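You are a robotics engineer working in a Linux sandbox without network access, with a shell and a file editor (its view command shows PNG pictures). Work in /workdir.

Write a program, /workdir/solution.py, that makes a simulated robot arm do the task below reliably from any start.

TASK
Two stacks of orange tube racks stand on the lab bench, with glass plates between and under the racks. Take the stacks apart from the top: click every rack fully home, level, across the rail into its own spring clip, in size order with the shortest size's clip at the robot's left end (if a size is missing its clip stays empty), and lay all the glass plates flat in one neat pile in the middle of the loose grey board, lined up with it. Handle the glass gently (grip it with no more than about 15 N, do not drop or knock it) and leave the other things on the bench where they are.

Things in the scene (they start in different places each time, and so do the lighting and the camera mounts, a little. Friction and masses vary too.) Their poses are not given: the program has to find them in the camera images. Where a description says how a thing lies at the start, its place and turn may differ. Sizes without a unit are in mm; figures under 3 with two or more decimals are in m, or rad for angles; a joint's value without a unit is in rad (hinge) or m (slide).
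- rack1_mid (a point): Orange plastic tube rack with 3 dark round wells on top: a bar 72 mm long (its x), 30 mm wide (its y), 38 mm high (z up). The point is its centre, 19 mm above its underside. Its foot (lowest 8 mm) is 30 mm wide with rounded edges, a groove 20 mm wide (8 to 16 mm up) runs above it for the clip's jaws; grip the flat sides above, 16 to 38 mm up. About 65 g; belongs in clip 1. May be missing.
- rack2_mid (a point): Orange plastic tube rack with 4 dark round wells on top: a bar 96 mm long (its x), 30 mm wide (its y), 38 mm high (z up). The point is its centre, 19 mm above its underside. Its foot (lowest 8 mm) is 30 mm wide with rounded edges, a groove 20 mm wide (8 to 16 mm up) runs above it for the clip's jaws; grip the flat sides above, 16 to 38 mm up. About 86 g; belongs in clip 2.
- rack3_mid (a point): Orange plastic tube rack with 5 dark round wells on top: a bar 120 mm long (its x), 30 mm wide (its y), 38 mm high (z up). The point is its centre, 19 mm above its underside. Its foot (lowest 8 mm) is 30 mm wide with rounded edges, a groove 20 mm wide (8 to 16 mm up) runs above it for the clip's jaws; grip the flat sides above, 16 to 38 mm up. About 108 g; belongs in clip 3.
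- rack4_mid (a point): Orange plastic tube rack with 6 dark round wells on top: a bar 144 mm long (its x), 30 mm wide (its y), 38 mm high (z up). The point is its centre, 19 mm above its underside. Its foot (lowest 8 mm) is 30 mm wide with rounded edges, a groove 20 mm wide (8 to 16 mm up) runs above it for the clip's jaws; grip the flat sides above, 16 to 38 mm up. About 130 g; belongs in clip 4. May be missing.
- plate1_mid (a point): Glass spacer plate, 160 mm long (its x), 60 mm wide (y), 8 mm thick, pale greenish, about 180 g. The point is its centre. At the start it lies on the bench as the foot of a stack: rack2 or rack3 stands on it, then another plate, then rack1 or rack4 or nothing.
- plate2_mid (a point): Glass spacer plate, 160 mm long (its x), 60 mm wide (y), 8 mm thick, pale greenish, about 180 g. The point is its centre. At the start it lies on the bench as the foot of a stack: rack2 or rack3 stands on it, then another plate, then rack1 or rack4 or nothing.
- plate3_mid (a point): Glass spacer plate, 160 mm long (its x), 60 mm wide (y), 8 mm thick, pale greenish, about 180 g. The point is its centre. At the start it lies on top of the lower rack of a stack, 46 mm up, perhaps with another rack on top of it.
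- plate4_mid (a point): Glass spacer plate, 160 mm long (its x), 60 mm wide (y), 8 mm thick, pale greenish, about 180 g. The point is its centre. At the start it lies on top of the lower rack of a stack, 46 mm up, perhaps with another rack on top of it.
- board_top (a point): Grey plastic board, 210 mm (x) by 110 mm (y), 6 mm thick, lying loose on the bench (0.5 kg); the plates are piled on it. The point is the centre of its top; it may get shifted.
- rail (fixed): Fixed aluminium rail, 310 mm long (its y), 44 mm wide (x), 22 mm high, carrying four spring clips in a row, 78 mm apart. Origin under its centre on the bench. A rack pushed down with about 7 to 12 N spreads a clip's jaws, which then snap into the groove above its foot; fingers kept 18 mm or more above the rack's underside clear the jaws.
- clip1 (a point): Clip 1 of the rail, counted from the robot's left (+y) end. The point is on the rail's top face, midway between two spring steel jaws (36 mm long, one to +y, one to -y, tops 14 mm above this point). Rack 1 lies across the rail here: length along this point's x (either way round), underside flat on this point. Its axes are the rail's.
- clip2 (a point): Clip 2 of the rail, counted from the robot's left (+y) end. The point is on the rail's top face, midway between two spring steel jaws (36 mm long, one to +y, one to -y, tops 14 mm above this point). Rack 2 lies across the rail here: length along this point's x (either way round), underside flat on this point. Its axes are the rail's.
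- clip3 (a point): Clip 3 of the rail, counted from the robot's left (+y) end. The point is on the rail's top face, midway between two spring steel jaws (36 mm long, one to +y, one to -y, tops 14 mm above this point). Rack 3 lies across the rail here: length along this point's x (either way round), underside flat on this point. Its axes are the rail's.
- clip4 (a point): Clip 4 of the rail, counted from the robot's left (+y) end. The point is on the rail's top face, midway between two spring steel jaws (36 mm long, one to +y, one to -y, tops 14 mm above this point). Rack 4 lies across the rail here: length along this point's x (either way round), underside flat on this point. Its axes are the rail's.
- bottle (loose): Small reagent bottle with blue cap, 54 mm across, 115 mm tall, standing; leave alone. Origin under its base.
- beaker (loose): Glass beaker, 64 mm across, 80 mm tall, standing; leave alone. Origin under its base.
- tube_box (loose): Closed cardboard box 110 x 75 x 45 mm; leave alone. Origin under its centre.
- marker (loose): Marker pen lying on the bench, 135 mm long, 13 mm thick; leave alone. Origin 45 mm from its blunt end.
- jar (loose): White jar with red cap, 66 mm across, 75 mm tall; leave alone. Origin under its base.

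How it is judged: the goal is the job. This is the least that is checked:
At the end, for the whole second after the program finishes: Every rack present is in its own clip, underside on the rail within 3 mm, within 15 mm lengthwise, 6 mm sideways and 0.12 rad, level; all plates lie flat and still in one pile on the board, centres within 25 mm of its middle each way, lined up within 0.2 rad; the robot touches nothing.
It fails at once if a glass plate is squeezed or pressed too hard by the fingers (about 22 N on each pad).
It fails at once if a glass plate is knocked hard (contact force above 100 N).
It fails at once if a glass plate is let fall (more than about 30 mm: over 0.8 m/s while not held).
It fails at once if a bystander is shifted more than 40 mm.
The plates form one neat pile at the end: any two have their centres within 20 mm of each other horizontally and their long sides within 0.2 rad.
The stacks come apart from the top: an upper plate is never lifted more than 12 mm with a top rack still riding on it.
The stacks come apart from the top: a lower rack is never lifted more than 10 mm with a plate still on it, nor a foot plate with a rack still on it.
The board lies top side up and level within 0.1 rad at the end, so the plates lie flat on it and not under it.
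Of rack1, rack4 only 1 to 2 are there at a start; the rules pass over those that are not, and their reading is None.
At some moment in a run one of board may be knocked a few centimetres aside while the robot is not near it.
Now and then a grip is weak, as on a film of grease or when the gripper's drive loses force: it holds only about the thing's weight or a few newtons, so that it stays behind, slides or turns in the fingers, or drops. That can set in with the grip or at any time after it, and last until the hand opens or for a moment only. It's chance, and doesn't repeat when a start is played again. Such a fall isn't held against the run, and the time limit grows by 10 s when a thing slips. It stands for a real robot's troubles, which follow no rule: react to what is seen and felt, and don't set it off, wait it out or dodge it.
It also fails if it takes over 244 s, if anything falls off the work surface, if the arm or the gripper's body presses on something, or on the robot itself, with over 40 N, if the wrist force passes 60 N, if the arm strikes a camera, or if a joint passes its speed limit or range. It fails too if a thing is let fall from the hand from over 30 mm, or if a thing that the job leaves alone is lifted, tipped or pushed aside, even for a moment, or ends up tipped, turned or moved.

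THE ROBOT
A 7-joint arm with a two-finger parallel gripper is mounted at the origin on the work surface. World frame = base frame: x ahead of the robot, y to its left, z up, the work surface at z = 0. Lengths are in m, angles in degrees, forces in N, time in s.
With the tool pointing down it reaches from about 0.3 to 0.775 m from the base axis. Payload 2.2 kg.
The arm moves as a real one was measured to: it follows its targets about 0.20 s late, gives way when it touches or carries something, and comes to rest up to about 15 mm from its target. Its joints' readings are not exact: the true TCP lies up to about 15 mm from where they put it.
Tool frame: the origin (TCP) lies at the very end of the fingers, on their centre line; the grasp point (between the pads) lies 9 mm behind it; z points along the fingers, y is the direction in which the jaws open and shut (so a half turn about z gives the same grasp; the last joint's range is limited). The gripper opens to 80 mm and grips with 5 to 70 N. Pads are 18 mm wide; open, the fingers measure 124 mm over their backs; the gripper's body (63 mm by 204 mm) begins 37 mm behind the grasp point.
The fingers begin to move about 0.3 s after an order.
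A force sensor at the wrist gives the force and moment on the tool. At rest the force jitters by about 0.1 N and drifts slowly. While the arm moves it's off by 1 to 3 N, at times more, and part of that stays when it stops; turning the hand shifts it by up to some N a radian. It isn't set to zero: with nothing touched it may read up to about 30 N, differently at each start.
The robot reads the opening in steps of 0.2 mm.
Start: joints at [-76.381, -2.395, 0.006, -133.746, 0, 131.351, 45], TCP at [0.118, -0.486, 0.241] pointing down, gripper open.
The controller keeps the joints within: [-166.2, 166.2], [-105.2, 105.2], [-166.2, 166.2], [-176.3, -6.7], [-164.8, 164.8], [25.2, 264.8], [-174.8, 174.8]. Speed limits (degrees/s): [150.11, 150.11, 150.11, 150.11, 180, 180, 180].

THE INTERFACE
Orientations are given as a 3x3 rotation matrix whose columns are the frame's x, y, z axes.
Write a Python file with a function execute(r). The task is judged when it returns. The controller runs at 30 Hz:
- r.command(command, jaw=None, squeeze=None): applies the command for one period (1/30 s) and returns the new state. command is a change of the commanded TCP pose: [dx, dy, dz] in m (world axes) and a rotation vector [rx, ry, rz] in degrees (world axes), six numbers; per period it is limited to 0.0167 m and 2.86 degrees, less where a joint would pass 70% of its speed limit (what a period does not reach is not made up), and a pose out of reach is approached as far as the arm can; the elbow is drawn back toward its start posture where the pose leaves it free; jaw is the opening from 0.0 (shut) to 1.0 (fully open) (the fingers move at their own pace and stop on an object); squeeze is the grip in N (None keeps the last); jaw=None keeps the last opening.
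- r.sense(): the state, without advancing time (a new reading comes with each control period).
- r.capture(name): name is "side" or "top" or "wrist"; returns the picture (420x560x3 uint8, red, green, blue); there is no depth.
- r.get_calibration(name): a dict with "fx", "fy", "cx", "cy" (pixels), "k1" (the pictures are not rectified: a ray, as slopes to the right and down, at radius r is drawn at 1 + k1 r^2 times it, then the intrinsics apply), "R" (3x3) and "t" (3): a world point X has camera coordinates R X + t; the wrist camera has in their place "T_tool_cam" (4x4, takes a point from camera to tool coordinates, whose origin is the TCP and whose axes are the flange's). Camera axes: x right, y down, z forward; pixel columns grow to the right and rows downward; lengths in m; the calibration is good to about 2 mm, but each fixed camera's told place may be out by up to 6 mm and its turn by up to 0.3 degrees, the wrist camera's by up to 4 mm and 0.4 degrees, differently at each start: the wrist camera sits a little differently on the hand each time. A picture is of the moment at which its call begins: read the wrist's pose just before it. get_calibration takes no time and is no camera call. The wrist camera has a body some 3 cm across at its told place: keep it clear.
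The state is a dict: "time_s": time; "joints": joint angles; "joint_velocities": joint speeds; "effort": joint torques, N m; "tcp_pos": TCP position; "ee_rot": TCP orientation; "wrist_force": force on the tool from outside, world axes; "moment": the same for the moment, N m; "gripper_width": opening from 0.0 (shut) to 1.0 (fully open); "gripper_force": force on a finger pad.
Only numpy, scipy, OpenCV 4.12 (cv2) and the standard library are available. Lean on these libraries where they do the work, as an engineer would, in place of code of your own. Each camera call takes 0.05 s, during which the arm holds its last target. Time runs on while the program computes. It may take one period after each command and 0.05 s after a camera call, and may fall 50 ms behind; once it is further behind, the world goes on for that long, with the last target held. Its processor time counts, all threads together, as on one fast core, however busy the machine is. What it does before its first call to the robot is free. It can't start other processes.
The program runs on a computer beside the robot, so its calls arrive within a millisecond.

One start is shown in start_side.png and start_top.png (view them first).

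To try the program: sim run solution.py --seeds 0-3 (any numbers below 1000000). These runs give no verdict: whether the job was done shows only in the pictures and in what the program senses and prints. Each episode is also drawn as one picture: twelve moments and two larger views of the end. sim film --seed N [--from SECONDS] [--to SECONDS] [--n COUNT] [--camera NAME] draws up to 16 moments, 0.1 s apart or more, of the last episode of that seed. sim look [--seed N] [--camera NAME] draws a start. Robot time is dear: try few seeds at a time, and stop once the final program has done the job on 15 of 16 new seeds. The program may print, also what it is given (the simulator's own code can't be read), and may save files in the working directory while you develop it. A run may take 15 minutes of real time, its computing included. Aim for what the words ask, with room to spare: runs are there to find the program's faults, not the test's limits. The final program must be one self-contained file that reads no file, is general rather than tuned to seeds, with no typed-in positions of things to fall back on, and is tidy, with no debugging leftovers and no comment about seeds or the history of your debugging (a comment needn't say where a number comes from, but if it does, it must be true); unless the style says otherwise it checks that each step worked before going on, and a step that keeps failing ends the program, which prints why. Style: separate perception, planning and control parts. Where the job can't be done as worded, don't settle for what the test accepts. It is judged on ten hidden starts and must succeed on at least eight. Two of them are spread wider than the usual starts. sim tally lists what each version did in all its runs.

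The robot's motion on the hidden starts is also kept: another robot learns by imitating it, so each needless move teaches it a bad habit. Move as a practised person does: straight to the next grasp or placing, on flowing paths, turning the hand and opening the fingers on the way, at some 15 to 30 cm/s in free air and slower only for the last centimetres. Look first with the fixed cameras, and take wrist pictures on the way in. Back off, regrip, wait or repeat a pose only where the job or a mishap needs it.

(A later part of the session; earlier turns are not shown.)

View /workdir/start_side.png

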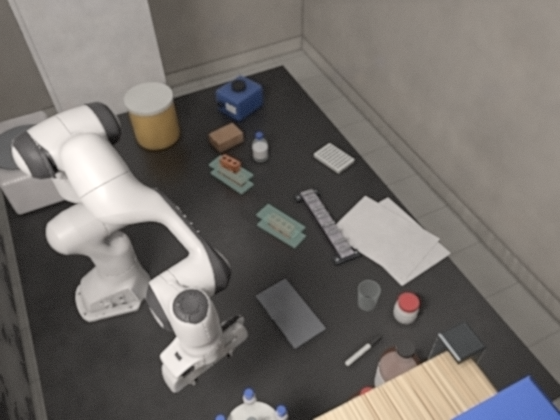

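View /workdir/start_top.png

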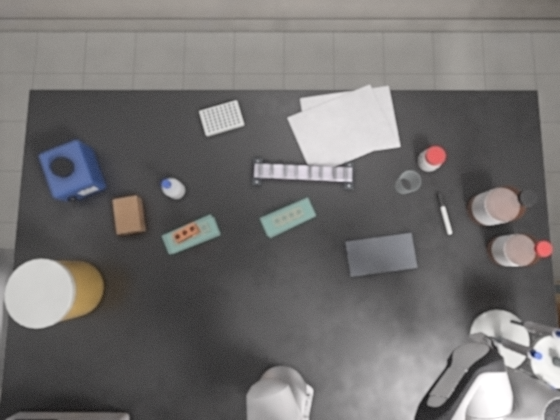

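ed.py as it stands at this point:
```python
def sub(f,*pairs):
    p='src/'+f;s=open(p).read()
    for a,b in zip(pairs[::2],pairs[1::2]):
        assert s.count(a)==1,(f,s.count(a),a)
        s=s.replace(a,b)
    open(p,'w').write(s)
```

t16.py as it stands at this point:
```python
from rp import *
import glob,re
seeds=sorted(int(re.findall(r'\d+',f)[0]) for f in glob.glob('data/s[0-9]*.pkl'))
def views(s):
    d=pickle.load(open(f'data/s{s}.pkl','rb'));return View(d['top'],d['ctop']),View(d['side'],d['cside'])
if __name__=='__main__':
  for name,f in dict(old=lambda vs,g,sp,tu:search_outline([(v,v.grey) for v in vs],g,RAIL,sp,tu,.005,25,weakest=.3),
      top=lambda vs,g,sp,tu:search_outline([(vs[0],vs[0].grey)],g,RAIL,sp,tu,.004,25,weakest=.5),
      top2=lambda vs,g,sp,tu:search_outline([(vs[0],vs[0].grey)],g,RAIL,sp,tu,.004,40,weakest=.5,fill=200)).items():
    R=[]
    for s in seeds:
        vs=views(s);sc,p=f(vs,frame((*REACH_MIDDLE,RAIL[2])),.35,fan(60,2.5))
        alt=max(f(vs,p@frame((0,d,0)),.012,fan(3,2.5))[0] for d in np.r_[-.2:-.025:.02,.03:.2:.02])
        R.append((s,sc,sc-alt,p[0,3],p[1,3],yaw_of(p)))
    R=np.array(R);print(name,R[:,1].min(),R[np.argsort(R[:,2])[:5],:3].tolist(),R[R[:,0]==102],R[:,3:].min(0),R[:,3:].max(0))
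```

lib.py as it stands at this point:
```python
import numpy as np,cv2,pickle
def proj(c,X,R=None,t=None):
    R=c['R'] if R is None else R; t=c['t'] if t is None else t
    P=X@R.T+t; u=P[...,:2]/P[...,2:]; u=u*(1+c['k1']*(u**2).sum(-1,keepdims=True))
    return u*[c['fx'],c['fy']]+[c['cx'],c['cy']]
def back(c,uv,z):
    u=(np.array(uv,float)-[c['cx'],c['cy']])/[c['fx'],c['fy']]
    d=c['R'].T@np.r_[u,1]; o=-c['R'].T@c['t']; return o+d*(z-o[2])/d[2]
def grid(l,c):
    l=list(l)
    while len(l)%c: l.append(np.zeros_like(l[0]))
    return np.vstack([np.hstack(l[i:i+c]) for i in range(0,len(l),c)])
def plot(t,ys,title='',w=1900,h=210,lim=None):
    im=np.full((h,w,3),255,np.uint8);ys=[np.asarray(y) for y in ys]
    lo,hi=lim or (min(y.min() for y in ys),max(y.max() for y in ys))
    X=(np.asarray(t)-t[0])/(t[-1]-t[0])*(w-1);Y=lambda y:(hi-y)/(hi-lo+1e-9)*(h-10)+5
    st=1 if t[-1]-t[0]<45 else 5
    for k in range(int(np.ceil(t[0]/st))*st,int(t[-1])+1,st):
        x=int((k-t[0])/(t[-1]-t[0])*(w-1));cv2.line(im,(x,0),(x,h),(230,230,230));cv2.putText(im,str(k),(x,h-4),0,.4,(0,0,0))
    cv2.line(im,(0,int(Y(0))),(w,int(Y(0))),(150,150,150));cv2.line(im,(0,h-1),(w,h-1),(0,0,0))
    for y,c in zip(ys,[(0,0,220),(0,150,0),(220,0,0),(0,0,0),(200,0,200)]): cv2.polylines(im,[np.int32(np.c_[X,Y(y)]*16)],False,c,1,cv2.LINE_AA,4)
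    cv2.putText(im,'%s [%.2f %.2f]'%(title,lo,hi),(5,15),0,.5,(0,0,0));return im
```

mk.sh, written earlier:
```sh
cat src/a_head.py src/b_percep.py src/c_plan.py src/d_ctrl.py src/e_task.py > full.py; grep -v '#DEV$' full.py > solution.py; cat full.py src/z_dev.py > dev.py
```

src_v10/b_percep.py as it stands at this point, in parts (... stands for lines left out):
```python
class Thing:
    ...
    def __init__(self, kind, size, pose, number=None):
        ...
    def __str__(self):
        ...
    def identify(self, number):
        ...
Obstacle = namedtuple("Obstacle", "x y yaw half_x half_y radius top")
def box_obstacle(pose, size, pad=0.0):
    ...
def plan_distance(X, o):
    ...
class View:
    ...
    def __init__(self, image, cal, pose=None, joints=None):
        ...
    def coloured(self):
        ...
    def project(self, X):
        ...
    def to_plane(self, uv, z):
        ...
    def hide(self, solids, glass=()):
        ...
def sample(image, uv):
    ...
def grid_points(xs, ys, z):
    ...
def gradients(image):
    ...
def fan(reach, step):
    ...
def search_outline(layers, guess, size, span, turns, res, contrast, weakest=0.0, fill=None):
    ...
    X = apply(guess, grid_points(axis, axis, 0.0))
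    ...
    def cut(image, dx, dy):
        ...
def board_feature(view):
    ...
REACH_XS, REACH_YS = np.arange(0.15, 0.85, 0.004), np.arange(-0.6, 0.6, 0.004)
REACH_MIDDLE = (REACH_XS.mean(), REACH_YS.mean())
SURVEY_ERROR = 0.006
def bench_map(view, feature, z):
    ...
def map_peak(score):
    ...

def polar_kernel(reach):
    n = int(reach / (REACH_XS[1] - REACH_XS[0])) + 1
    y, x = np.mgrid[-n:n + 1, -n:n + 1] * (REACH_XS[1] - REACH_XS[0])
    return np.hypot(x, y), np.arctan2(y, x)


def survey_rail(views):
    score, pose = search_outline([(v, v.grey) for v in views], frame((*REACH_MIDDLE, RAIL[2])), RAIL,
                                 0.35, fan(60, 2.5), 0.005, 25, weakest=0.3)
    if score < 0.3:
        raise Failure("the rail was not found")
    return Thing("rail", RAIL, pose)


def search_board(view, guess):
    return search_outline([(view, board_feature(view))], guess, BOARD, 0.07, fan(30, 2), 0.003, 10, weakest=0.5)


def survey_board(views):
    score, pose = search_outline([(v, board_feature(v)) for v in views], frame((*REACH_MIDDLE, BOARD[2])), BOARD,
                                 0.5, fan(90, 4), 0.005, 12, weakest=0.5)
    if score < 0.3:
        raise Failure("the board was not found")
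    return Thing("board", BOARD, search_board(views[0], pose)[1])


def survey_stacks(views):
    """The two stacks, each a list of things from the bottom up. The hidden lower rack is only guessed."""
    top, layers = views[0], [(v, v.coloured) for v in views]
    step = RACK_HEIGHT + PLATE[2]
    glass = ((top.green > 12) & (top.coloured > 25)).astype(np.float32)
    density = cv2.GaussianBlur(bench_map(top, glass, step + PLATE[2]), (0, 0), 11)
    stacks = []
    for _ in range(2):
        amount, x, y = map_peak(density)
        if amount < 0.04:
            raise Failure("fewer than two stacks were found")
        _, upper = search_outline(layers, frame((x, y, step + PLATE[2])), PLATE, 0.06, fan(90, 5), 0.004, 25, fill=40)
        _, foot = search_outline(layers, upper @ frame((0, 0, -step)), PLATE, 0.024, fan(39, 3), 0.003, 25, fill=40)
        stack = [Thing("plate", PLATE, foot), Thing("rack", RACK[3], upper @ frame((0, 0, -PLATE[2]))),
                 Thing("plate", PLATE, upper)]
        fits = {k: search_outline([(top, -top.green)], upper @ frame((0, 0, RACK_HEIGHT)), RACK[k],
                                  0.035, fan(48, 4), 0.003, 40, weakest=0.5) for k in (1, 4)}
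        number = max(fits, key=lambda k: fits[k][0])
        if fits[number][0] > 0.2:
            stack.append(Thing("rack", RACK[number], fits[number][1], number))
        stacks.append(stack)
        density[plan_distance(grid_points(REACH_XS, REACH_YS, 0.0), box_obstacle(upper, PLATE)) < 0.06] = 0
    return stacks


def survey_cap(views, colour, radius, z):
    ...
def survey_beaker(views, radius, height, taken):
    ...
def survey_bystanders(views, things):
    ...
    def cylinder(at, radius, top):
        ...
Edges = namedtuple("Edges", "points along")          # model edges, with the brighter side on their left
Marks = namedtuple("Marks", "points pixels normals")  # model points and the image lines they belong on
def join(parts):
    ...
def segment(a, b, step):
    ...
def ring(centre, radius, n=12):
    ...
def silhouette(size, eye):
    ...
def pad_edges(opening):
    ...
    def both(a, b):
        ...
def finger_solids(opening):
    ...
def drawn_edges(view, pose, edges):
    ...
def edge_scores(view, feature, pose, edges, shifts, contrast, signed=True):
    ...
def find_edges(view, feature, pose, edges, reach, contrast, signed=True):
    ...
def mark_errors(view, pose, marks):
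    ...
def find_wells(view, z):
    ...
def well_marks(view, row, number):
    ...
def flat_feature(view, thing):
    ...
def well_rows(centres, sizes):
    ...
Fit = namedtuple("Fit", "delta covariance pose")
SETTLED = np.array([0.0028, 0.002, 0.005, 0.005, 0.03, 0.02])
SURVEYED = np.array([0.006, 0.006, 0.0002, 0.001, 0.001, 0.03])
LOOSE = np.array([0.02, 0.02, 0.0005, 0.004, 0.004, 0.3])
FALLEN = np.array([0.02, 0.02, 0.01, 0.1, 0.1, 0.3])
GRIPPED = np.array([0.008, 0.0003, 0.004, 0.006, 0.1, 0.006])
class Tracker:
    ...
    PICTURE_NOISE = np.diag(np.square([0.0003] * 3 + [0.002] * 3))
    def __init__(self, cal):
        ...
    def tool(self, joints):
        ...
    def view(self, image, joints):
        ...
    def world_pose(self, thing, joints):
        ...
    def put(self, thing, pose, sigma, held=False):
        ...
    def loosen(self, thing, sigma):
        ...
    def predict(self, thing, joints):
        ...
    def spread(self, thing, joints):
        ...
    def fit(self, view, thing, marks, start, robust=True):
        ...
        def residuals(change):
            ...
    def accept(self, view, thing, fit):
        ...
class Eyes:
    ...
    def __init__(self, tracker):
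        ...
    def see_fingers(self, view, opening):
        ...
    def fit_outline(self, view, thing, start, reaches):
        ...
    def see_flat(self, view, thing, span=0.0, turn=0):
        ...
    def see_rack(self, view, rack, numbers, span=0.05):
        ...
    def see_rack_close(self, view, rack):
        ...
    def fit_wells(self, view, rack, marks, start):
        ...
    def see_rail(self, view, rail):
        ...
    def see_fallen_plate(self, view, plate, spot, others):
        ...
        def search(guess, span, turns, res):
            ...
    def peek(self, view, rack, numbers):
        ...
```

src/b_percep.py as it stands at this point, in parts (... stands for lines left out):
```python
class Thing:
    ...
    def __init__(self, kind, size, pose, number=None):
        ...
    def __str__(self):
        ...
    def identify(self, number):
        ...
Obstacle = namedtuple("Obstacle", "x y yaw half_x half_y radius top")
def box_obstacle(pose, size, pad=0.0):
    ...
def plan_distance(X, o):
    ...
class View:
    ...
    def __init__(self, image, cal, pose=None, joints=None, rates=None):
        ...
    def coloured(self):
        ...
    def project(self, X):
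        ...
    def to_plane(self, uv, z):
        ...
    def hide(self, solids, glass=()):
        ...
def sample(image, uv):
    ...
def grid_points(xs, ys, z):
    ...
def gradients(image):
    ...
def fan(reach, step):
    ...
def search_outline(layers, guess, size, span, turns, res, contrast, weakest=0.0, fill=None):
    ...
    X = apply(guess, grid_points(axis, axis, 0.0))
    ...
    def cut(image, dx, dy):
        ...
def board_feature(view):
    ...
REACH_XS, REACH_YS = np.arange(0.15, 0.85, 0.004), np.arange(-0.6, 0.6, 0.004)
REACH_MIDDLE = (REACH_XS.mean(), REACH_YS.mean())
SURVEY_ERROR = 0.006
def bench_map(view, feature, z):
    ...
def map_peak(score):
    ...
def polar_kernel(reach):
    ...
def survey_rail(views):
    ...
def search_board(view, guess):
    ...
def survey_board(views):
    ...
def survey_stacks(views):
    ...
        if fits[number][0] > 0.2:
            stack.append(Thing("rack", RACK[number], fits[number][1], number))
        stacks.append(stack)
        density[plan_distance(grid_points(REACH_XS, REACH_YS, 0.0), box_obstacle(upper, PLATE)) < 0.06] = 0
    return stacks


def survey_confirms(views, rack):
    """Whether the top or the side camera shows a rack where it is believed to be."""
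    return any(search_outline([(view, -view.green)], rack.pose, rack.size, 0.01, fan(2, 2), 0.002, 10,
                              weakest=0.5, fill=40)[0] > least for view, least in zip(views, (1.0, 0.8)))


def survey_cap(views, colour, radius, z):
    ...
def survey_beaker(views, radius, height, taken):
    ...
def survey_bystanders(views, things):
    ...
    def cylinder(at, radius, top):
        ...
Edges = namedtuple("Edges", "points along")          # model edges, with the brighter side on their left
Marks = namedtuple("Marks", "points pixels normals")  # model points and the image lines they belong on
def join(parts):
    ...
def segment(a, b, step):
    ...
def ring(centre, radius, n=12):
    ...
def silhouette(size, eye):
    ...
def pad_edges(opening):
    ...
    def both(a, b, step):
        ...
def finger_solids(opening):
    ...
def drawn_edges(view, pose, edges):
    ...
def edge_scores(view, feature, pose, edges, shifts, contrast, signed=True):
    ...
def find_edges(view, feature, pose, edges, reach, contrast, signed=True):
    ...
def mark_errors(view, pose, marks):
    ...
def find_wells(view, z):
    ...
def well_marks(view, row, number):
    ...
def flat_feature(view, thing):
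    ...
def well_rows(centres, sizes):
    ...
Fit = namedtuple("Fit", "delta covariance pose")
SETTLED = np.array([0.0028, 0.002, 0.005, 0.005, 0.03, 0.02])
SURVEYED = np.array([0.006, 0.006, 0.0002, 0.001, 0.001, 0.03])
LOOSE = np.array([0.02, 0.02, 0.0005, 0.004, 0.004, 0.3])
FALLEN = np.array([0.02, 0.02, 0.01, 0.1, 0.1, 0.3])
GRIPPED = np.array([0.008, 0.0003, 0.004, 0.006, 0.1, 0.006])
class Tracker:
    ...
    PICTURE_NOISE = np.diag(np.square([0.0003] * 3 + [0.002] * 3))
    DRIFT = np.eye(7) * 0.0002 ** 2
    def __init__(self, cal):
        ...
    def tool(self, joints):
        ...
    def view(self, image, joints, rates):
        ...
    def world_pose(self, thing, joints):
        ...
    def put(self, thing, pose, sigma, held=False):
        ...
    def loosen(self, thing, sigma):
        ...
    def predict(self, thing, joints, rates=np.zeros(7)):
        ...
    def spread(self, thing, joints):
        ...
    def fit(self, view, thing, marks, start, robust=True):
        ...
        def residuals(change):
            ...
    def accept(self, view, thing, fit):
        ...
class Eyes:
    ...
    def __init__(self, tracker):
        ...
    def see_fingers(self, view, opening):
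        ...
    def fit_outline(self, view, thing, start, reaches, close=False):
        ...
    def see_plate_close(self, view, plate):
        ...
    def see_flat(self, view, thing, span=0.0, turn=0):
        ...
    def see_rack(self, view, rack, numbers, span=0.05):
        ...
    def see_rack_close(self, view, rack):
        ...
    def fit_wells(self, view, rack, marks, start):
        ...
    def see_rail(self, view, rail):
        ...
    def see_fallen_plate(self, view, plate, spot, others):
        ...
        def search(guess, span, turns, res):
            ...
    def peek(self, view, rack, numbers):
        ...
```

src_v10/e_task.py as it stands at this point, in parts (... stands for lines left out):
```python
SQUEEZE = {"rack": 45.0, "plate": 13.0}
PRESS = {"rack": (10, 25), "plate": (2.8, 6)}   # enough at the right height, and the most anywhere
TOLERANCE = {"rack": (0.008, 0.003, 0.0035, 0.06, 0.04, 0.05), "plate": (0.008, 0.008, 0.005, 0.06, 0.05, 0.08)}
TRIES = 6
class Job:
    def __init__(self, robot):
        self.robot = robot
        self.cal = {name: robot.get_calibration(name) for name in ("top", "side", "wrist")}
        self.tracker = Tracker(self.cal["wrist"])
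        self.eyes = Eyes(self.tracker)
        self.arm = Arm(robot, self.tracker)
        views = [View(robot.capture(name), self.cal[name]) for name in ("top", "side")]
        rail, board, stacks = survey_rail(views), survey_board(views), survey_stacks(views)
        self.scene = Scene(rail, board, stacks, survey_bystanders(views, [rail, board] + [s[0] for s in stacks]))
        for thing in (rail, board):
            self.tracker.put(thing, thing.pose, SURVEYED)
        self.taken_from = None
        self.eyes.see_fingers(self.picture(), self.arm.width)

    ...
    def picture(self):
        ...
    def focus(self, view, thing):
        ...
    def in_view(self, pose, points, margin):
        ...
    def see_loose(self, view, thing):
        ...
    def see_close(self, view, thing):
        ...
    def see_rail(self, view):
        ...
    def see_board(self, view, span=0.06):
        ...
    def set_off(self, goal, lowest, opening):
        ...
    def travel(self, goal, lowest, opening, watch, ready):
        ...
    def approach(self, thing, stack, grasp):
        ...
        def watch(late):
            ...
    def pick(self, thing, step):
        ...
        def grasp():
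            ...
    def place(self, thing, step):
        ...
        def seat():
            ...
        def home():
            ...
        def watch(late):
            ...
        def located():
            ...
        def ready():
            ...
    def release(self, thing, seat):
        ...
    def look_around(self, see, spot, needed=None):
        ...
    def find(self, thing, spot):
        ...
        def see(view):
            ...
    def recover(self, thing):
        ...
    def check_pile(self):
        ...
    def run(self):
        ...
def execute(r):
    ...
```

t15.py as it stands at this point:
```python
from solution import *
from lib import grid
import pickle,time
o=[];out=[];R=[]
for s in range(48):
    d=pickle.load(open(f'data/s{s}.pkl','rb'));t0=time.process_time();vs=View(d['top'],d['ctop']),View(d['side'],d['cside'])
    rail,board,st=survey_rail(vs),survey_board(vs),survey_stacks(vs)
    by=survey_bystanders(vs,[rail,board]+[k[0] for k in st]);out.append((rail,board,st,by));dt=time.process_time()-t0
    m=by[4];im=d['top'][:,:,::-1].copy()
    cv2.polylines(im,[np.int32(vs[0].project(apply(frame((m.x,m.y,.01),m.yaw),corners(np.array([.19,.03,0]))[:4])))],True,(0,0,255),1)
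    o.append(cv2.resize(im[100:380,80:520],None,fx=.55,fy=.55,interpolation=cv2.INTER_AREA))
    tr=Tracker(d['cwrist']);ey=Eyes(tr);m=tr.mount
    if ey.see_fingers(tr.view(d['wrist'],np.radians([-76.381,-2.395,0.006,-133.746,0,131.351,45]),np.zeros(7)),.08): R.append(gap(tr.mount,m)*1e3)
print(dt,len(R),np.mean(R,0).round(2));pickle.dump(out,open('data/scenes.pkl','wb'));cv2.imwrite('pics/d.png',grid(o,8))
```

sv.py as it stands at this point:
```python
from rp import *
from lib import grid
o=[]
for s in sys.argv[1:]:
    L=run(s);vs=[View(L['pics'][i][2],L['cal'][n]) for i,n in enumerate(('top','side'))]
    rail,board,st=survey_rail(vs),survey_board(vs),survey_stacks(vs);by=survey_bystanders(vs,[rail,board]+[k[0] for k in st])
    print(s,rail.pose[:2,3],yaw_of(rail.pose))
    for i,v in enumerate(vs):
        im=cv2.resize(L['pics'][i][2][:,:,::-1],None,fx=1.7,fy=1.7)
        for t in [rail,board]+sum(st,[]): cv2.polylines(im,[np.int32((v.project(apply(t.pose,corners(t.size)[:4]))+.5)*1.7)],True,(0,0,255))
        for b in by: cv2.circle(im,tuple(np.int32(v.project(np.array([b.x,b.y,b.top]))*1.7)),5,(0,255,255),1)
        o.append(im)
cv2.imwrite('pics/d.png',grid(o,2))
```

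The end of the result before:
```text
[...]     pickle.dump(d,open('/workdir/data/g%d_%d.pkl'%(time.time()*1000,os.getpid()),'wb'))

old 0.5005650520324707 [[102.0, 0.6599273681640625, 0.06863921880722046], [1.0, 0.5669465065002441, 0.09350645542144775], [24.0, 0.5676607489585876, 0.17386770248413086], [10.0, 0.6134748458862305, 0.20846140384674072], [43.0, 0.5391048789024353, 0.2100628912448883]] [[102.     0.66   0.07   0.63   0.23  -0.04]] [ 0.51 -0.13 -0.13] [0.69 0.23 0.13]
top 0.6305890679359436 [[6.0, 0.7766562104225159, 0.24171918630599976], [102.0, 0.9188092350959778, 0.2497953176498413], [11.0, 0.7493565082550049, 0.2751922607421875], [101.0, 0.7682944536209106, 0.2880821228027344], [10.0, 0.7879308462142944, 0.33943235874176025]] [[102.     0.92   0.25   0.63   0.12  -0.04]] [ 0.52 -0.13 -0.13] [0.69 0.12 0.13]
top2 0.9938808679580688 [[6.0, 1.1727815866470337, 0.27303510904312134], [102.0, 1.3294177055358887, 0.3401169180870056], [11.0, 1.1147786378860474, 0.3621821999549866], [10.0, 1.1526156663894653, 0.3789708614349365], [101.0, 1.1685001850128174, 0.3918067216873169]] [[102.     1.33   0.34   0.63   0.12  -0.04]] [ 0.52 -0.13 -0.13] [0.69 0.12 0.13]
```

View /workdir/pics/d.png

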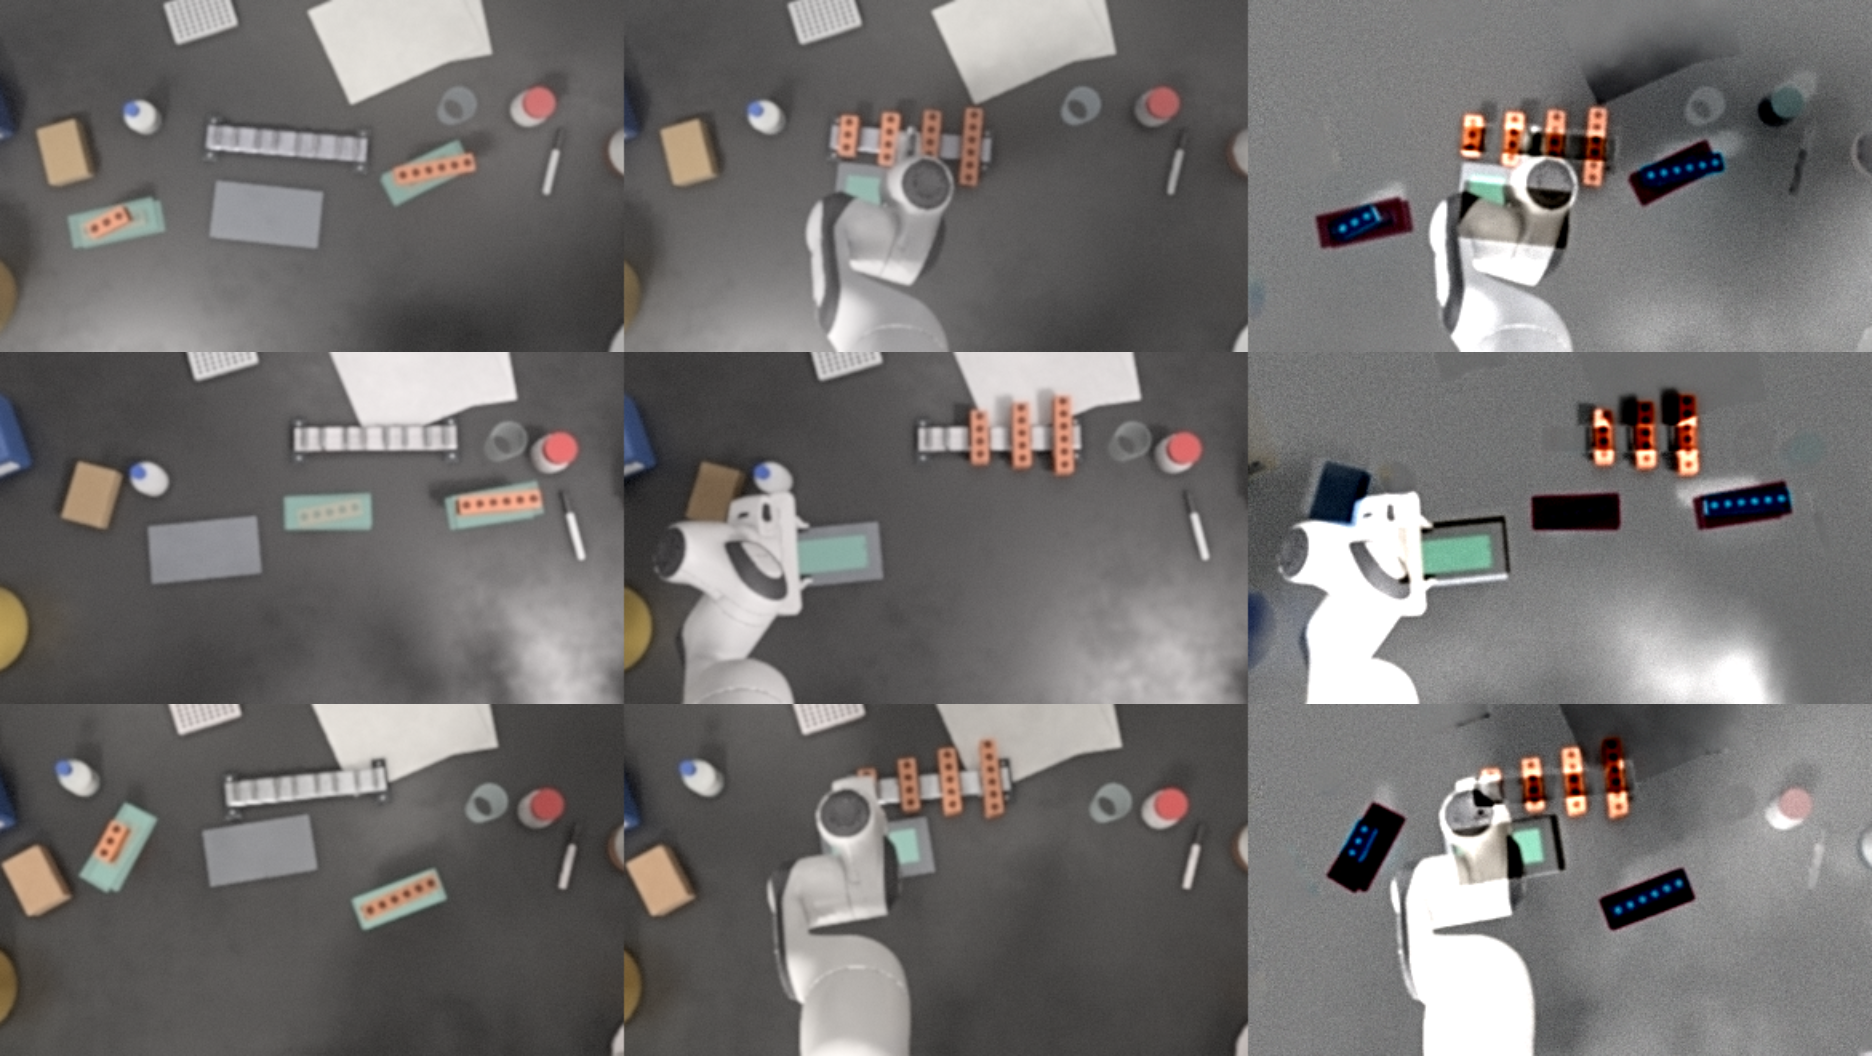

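```bash
cd /workdir && cat > e7.py <<'E'
from ed import sub
s=open('src/b_percep.py').read()
a=s.index('def survey_rail');b=s.index('def search_board')
s=s[:a]+'''def survey_rail(top):
    score, pose = search_outline([(top, top.grey)], frame((*REACH_MIDDLE, RAIL[2])), RAIL,
                                 0.35, fan(60, 2.5), 0.004, 40, weakest=0.5, fill=200)
    if score < 0.7:
        raise Failure("the rail was not found")
    return Thing("rail", RAIL, pose)


'''+s[b:]
a=s.index('def survey_stacks');b=s.index('def survey_confirms')
s=s[:a]+'''def survey_blobs(top, z):
    """Frames along the two largest coloured patches that have green glass in them."""
    glass = bench_map(top, top.green, z) > 10
    count, labels = cv2.connectedComponents((bench_map(top, top.coloured, z) > 25).astype(np.uint8))
    amounts = np.bincount(labels[glass], minlength=count)[1:]
    if (amounts > 60).sum() < 2:
        raise Failure("fewer than two stacks were found")
    for label in np.argsort(-amounts)[:2] + 1:
        points = grid_points(REACH_XS, REACH_YS, z)[labels == label]
        axis = np.linalg.eigh(np.cov(points[:, :2].T))[1][:, 1]
        yield frame(points.mean(axis=0), np.arctan(axis[1] / axis[0]))


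def survey_stacks(views):
    """The two stacks, each a list of things from the bottom up. The hidden lower rack is only guessed."""
    top, layers = views[0], [(v, v.coloured) for v in views]
    step = RACK_HEIGHT + PLATE[2]
    stacks = []
    for blob in survey_blobs(top, step):
        _, upper = search_outline(layers, blob @ frame((0, 0, PLATE[2])), PLATE, 0.015, fan(21, 3), 0.003, 25, fill=40)
        _, foot = search_outline(layers, upper @ frame((0, 0, -step)), PLATE, 0.024, fan(39, 3), 0.003, 25, fill=40)
        stack = [Thing("plate", PLATE, foot), Thing("rack", RACK[3], upper @ frame((0, 0, -PLATE[2]))),
                 Thing("plate", PLATE, upper)]
        fits = {k: search_outline([(top, -top.green)], blob @ frame((0, 0, step)), RACK[k],
                                  0.045, fan(48, 4), 0.003, 40, weakest=0.5, fill=40) for k in (1, 4)}
        number = max(fits, key=lambda k: fits[k][0])
        top.scores = getattr(top, "scores", []) + [(fits[1][0], fits[4][0], *gap(upper, blob)[[0, 1, 5]])]  #DEV
        if fits[number][0] > 0.4:
            stack.append(Thing("rack", RACK[number], fits[number][1], number))
        stacks.append(stack)
    return stacks


'''+s[b:]
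open('src/b_percep.py','w').write(s)
sub('e_task.py','survey_rail(views)','survey_rail(views[0])')
E
python3 e7.py; sh mk.sh; sed -i 's/survey_rail(vs)/survey_rail(vs[0])/' sv.py t15.py; cat > t17.py <<'E'
from t16 import *
from full import *
from lib import grid
import time
o=[];R=[];out={};o2=[]
lo,hi=map(int,sys.argv[1:3])
for s in seeds:
    t0=time.process_time();vs=views(s)
    try: rail,board,st=survey_rail(vs[0]),survey_board(vs),survey_stacks(vs)
    except Failure as f: print(s,f);continue
    by=survey_bystanders(vs,[rail,board]+[k[0] for k in st]);dt=time.process_time()-t0
    R+=[(s,*x) for x in vs[0].scores];out[s]=(rail,board,st,by)
    if not lo<=s<=hi: continue
    d=pickle.load(open(f'data/s{s}.pkl','rb'))
    for k in st:
        c=vs[0].project(k[2].pose[:3,3]).astype(int);im=cv2.resize(d['top'][c[1]-34:c[1]+34,c[0]-34:c[0]+34,::-1],None,fx=2.3,fy=2.3)
        for t,col in zip([k[0],*k[2:]],[(255,0,0),(0,0,255),(0,255,255)]): cv2.polylines(im,[np.int32((vs[0].project(apply(t.pose,corners(t.size)[:4]))-c+34.5)*2.3)],True,col)
        cv2.putText(im,str(s),(2,12),0,.45,(255,255,255));o.append(im)
    im=d['top'][:,:,::-1].copy()
    for t in (rail,board): cv2.polylines(im,[np.int32(vs[0].project(apply(t.pose,corners(t.size)[:4])))],True,(0,0,255))
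    for b in by[1:]: cv2.circle(im,tuple(np.int32(vs[0].project(np.array([b.x,b.y,b.top])))),4,(0,255,0),-1)
    o2.append(cv2.resize(im[100:340,80:520],None,fx=.62,fy=.62,interpolation=cv2.INTER_AREA));cv2.putText(o2[-1],str(s),(2,12),0,.45,(255,255,255))
R=np.array(R);m=R[:,1:3].max(1);print('absent max',m[m<.4].max(),'present min',m[m>.4].min(),'1v4 gap',np.sort(abs(R[m>.4,1]-R[m>.4,2]))[:5],'offsets',abs(R[:,3:]).max(0)*1e3,dt)
cv2.imwrite('pics/d.png',grid(o,12));cv2.imwrite('pics/d2.png',grid(o2,7));pickle.dump(out,open('data/scenes.pkl','wb'))
E
python3 t17.py 0 103
```

View /workdir/pics/d.png

```text
absent max 0.30126145482063293 present min 0.6517980694770813 1v4 gap [0.05 0.11 0.12 0.13 0.14] offsets [ 18.56  19.02 366.52] 0.294386369999998
```

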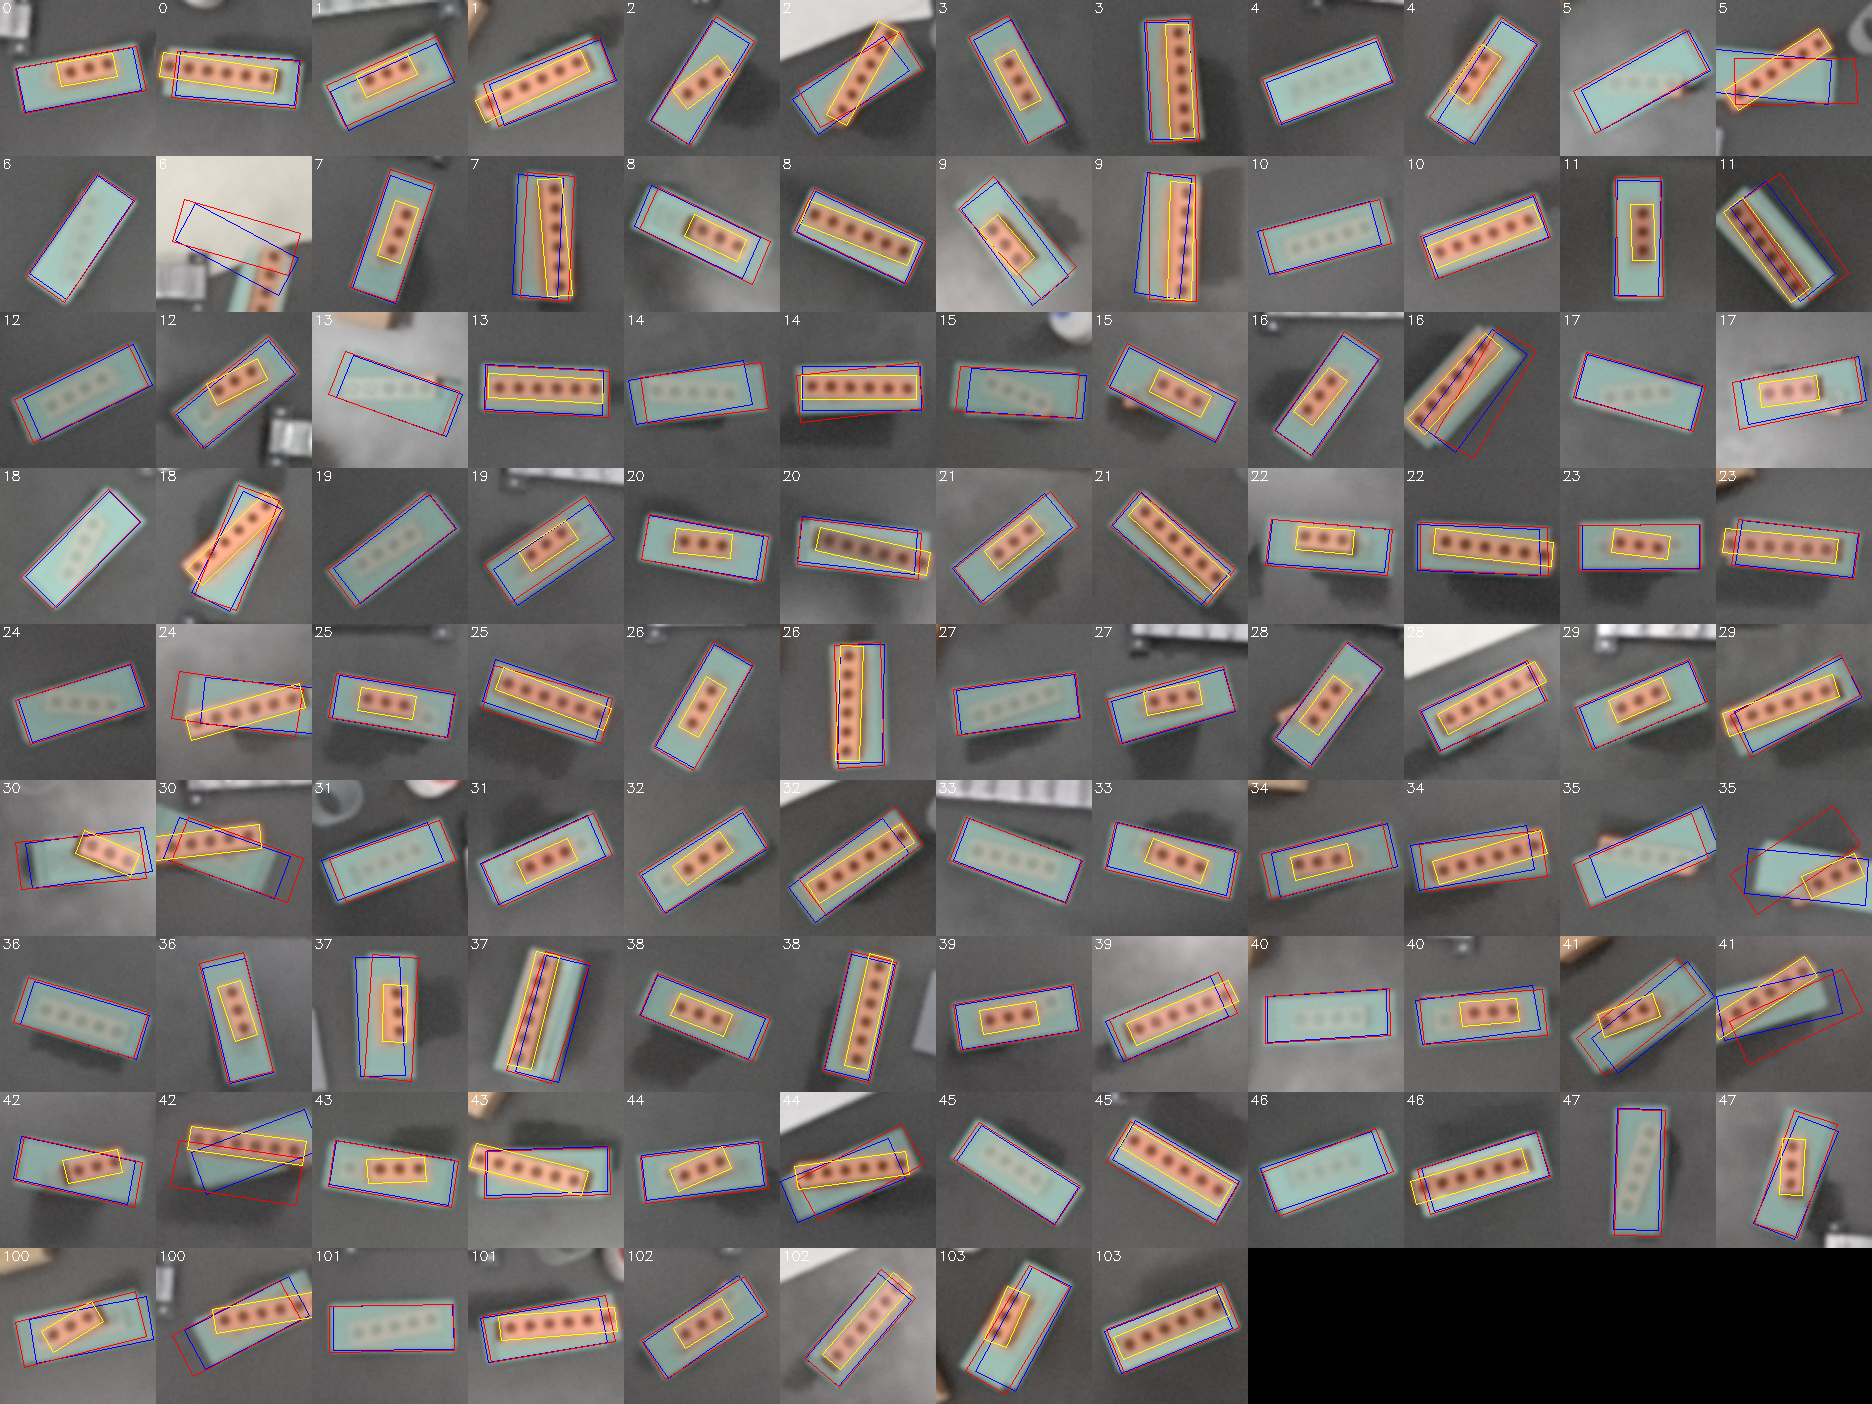

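```bash
cd /workdir && cat > e8.py <<'E'
s=open('src/b_percep.py').read()
a=s.index('def survey_blobs');b=s.index('def survey_confirms')
s=s[:a]+'''def survey_stacks(views):
    """The two stacks, each a list of things from the bottom up. The hidden lower rack is only guessed."""
    top, both = views[0], [(v, v.coloured) for v in views]
    step = RACK_HEIGHT + PLATE[2]
    glass = ((top.green > 12) & (top.coloured > 25)).astype(np.float32)
    density = cv2.GaussianBlur(bench_map(top, glass, step + PLATE[2]), (0, 0), 11)
    stacks = []
    for _ in range(2):
        amount, x, y = map_peak(density)
        if amount < 0.04:
            raise Failure("fewer than two stacks were found")
        _, upper = search_outline(both[:1], frame((x, y, step + PLATE[2])), PLATE, 0.06, fan(90, 5), 0.004, 25, fill=40)
        rough = upper  #DEV
        _, upper = search_outline(both, upper, PLATE, 0.009, fan(9, 3), 0.003, 25, fill=40)
        _, foot = search_outline(both, upper @ frame((0, 0, -step)), PLATE, 0.018, fan(21, 3), 0.003, 25, fill=40)
        stack = [Thing("plate", PLATE, foot), Thing("rack", RACK[3], upper @ frame((0, 0, -PLATE[2]))),
                 Thing("plate", PLATE, upper)]
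        fits = {k: search_outline([(top, -top.green)], upper @ frame((0, 0, RACK_HEIGHT)), RACK[k],
                                  0.05, fan(52, 4), 0.003, 40, weakest=0.5) for k in (1, 4)}
        number = max(fits, key=lambda k: fits[k][0])
        top.scores = getattr(top, "scores", []) + [(2 * fits[1][0], 2 * fits[4][0], *gap(upper, rough)[[0, 1, 5]], amount)]  #DEV
        if fits[number][0] > 0.2:
            stack.append(Thing("rack", RACK[number], fits[number][1], number))
        stacks.append(stack)
        density[plan_distance(grid_points(REACH_XS, REACH_YS, 0.0), box_obstacle(upper, PLATE)) < 0.06] = 0
    return stacks


'''+s[b:]
open('src/b_percep.py','w').write(s)
E
python3 e8.py; sh mk.sh; sed -i "s/,dt)$/,dt,'amount',R[:,6].min())/" t17.py; python3 t17.py 0 103
```

View /workdir/pics/d.png

```text
absent max 0.2664366066455841 present min 0.566874086856842 1v4 gap [0.16 0.21 0.24 0.24 0.26] offsets [  8.88   9.46 104.72 532.9 ] 0.29466266900000093 amount 0.10858017206192017
```

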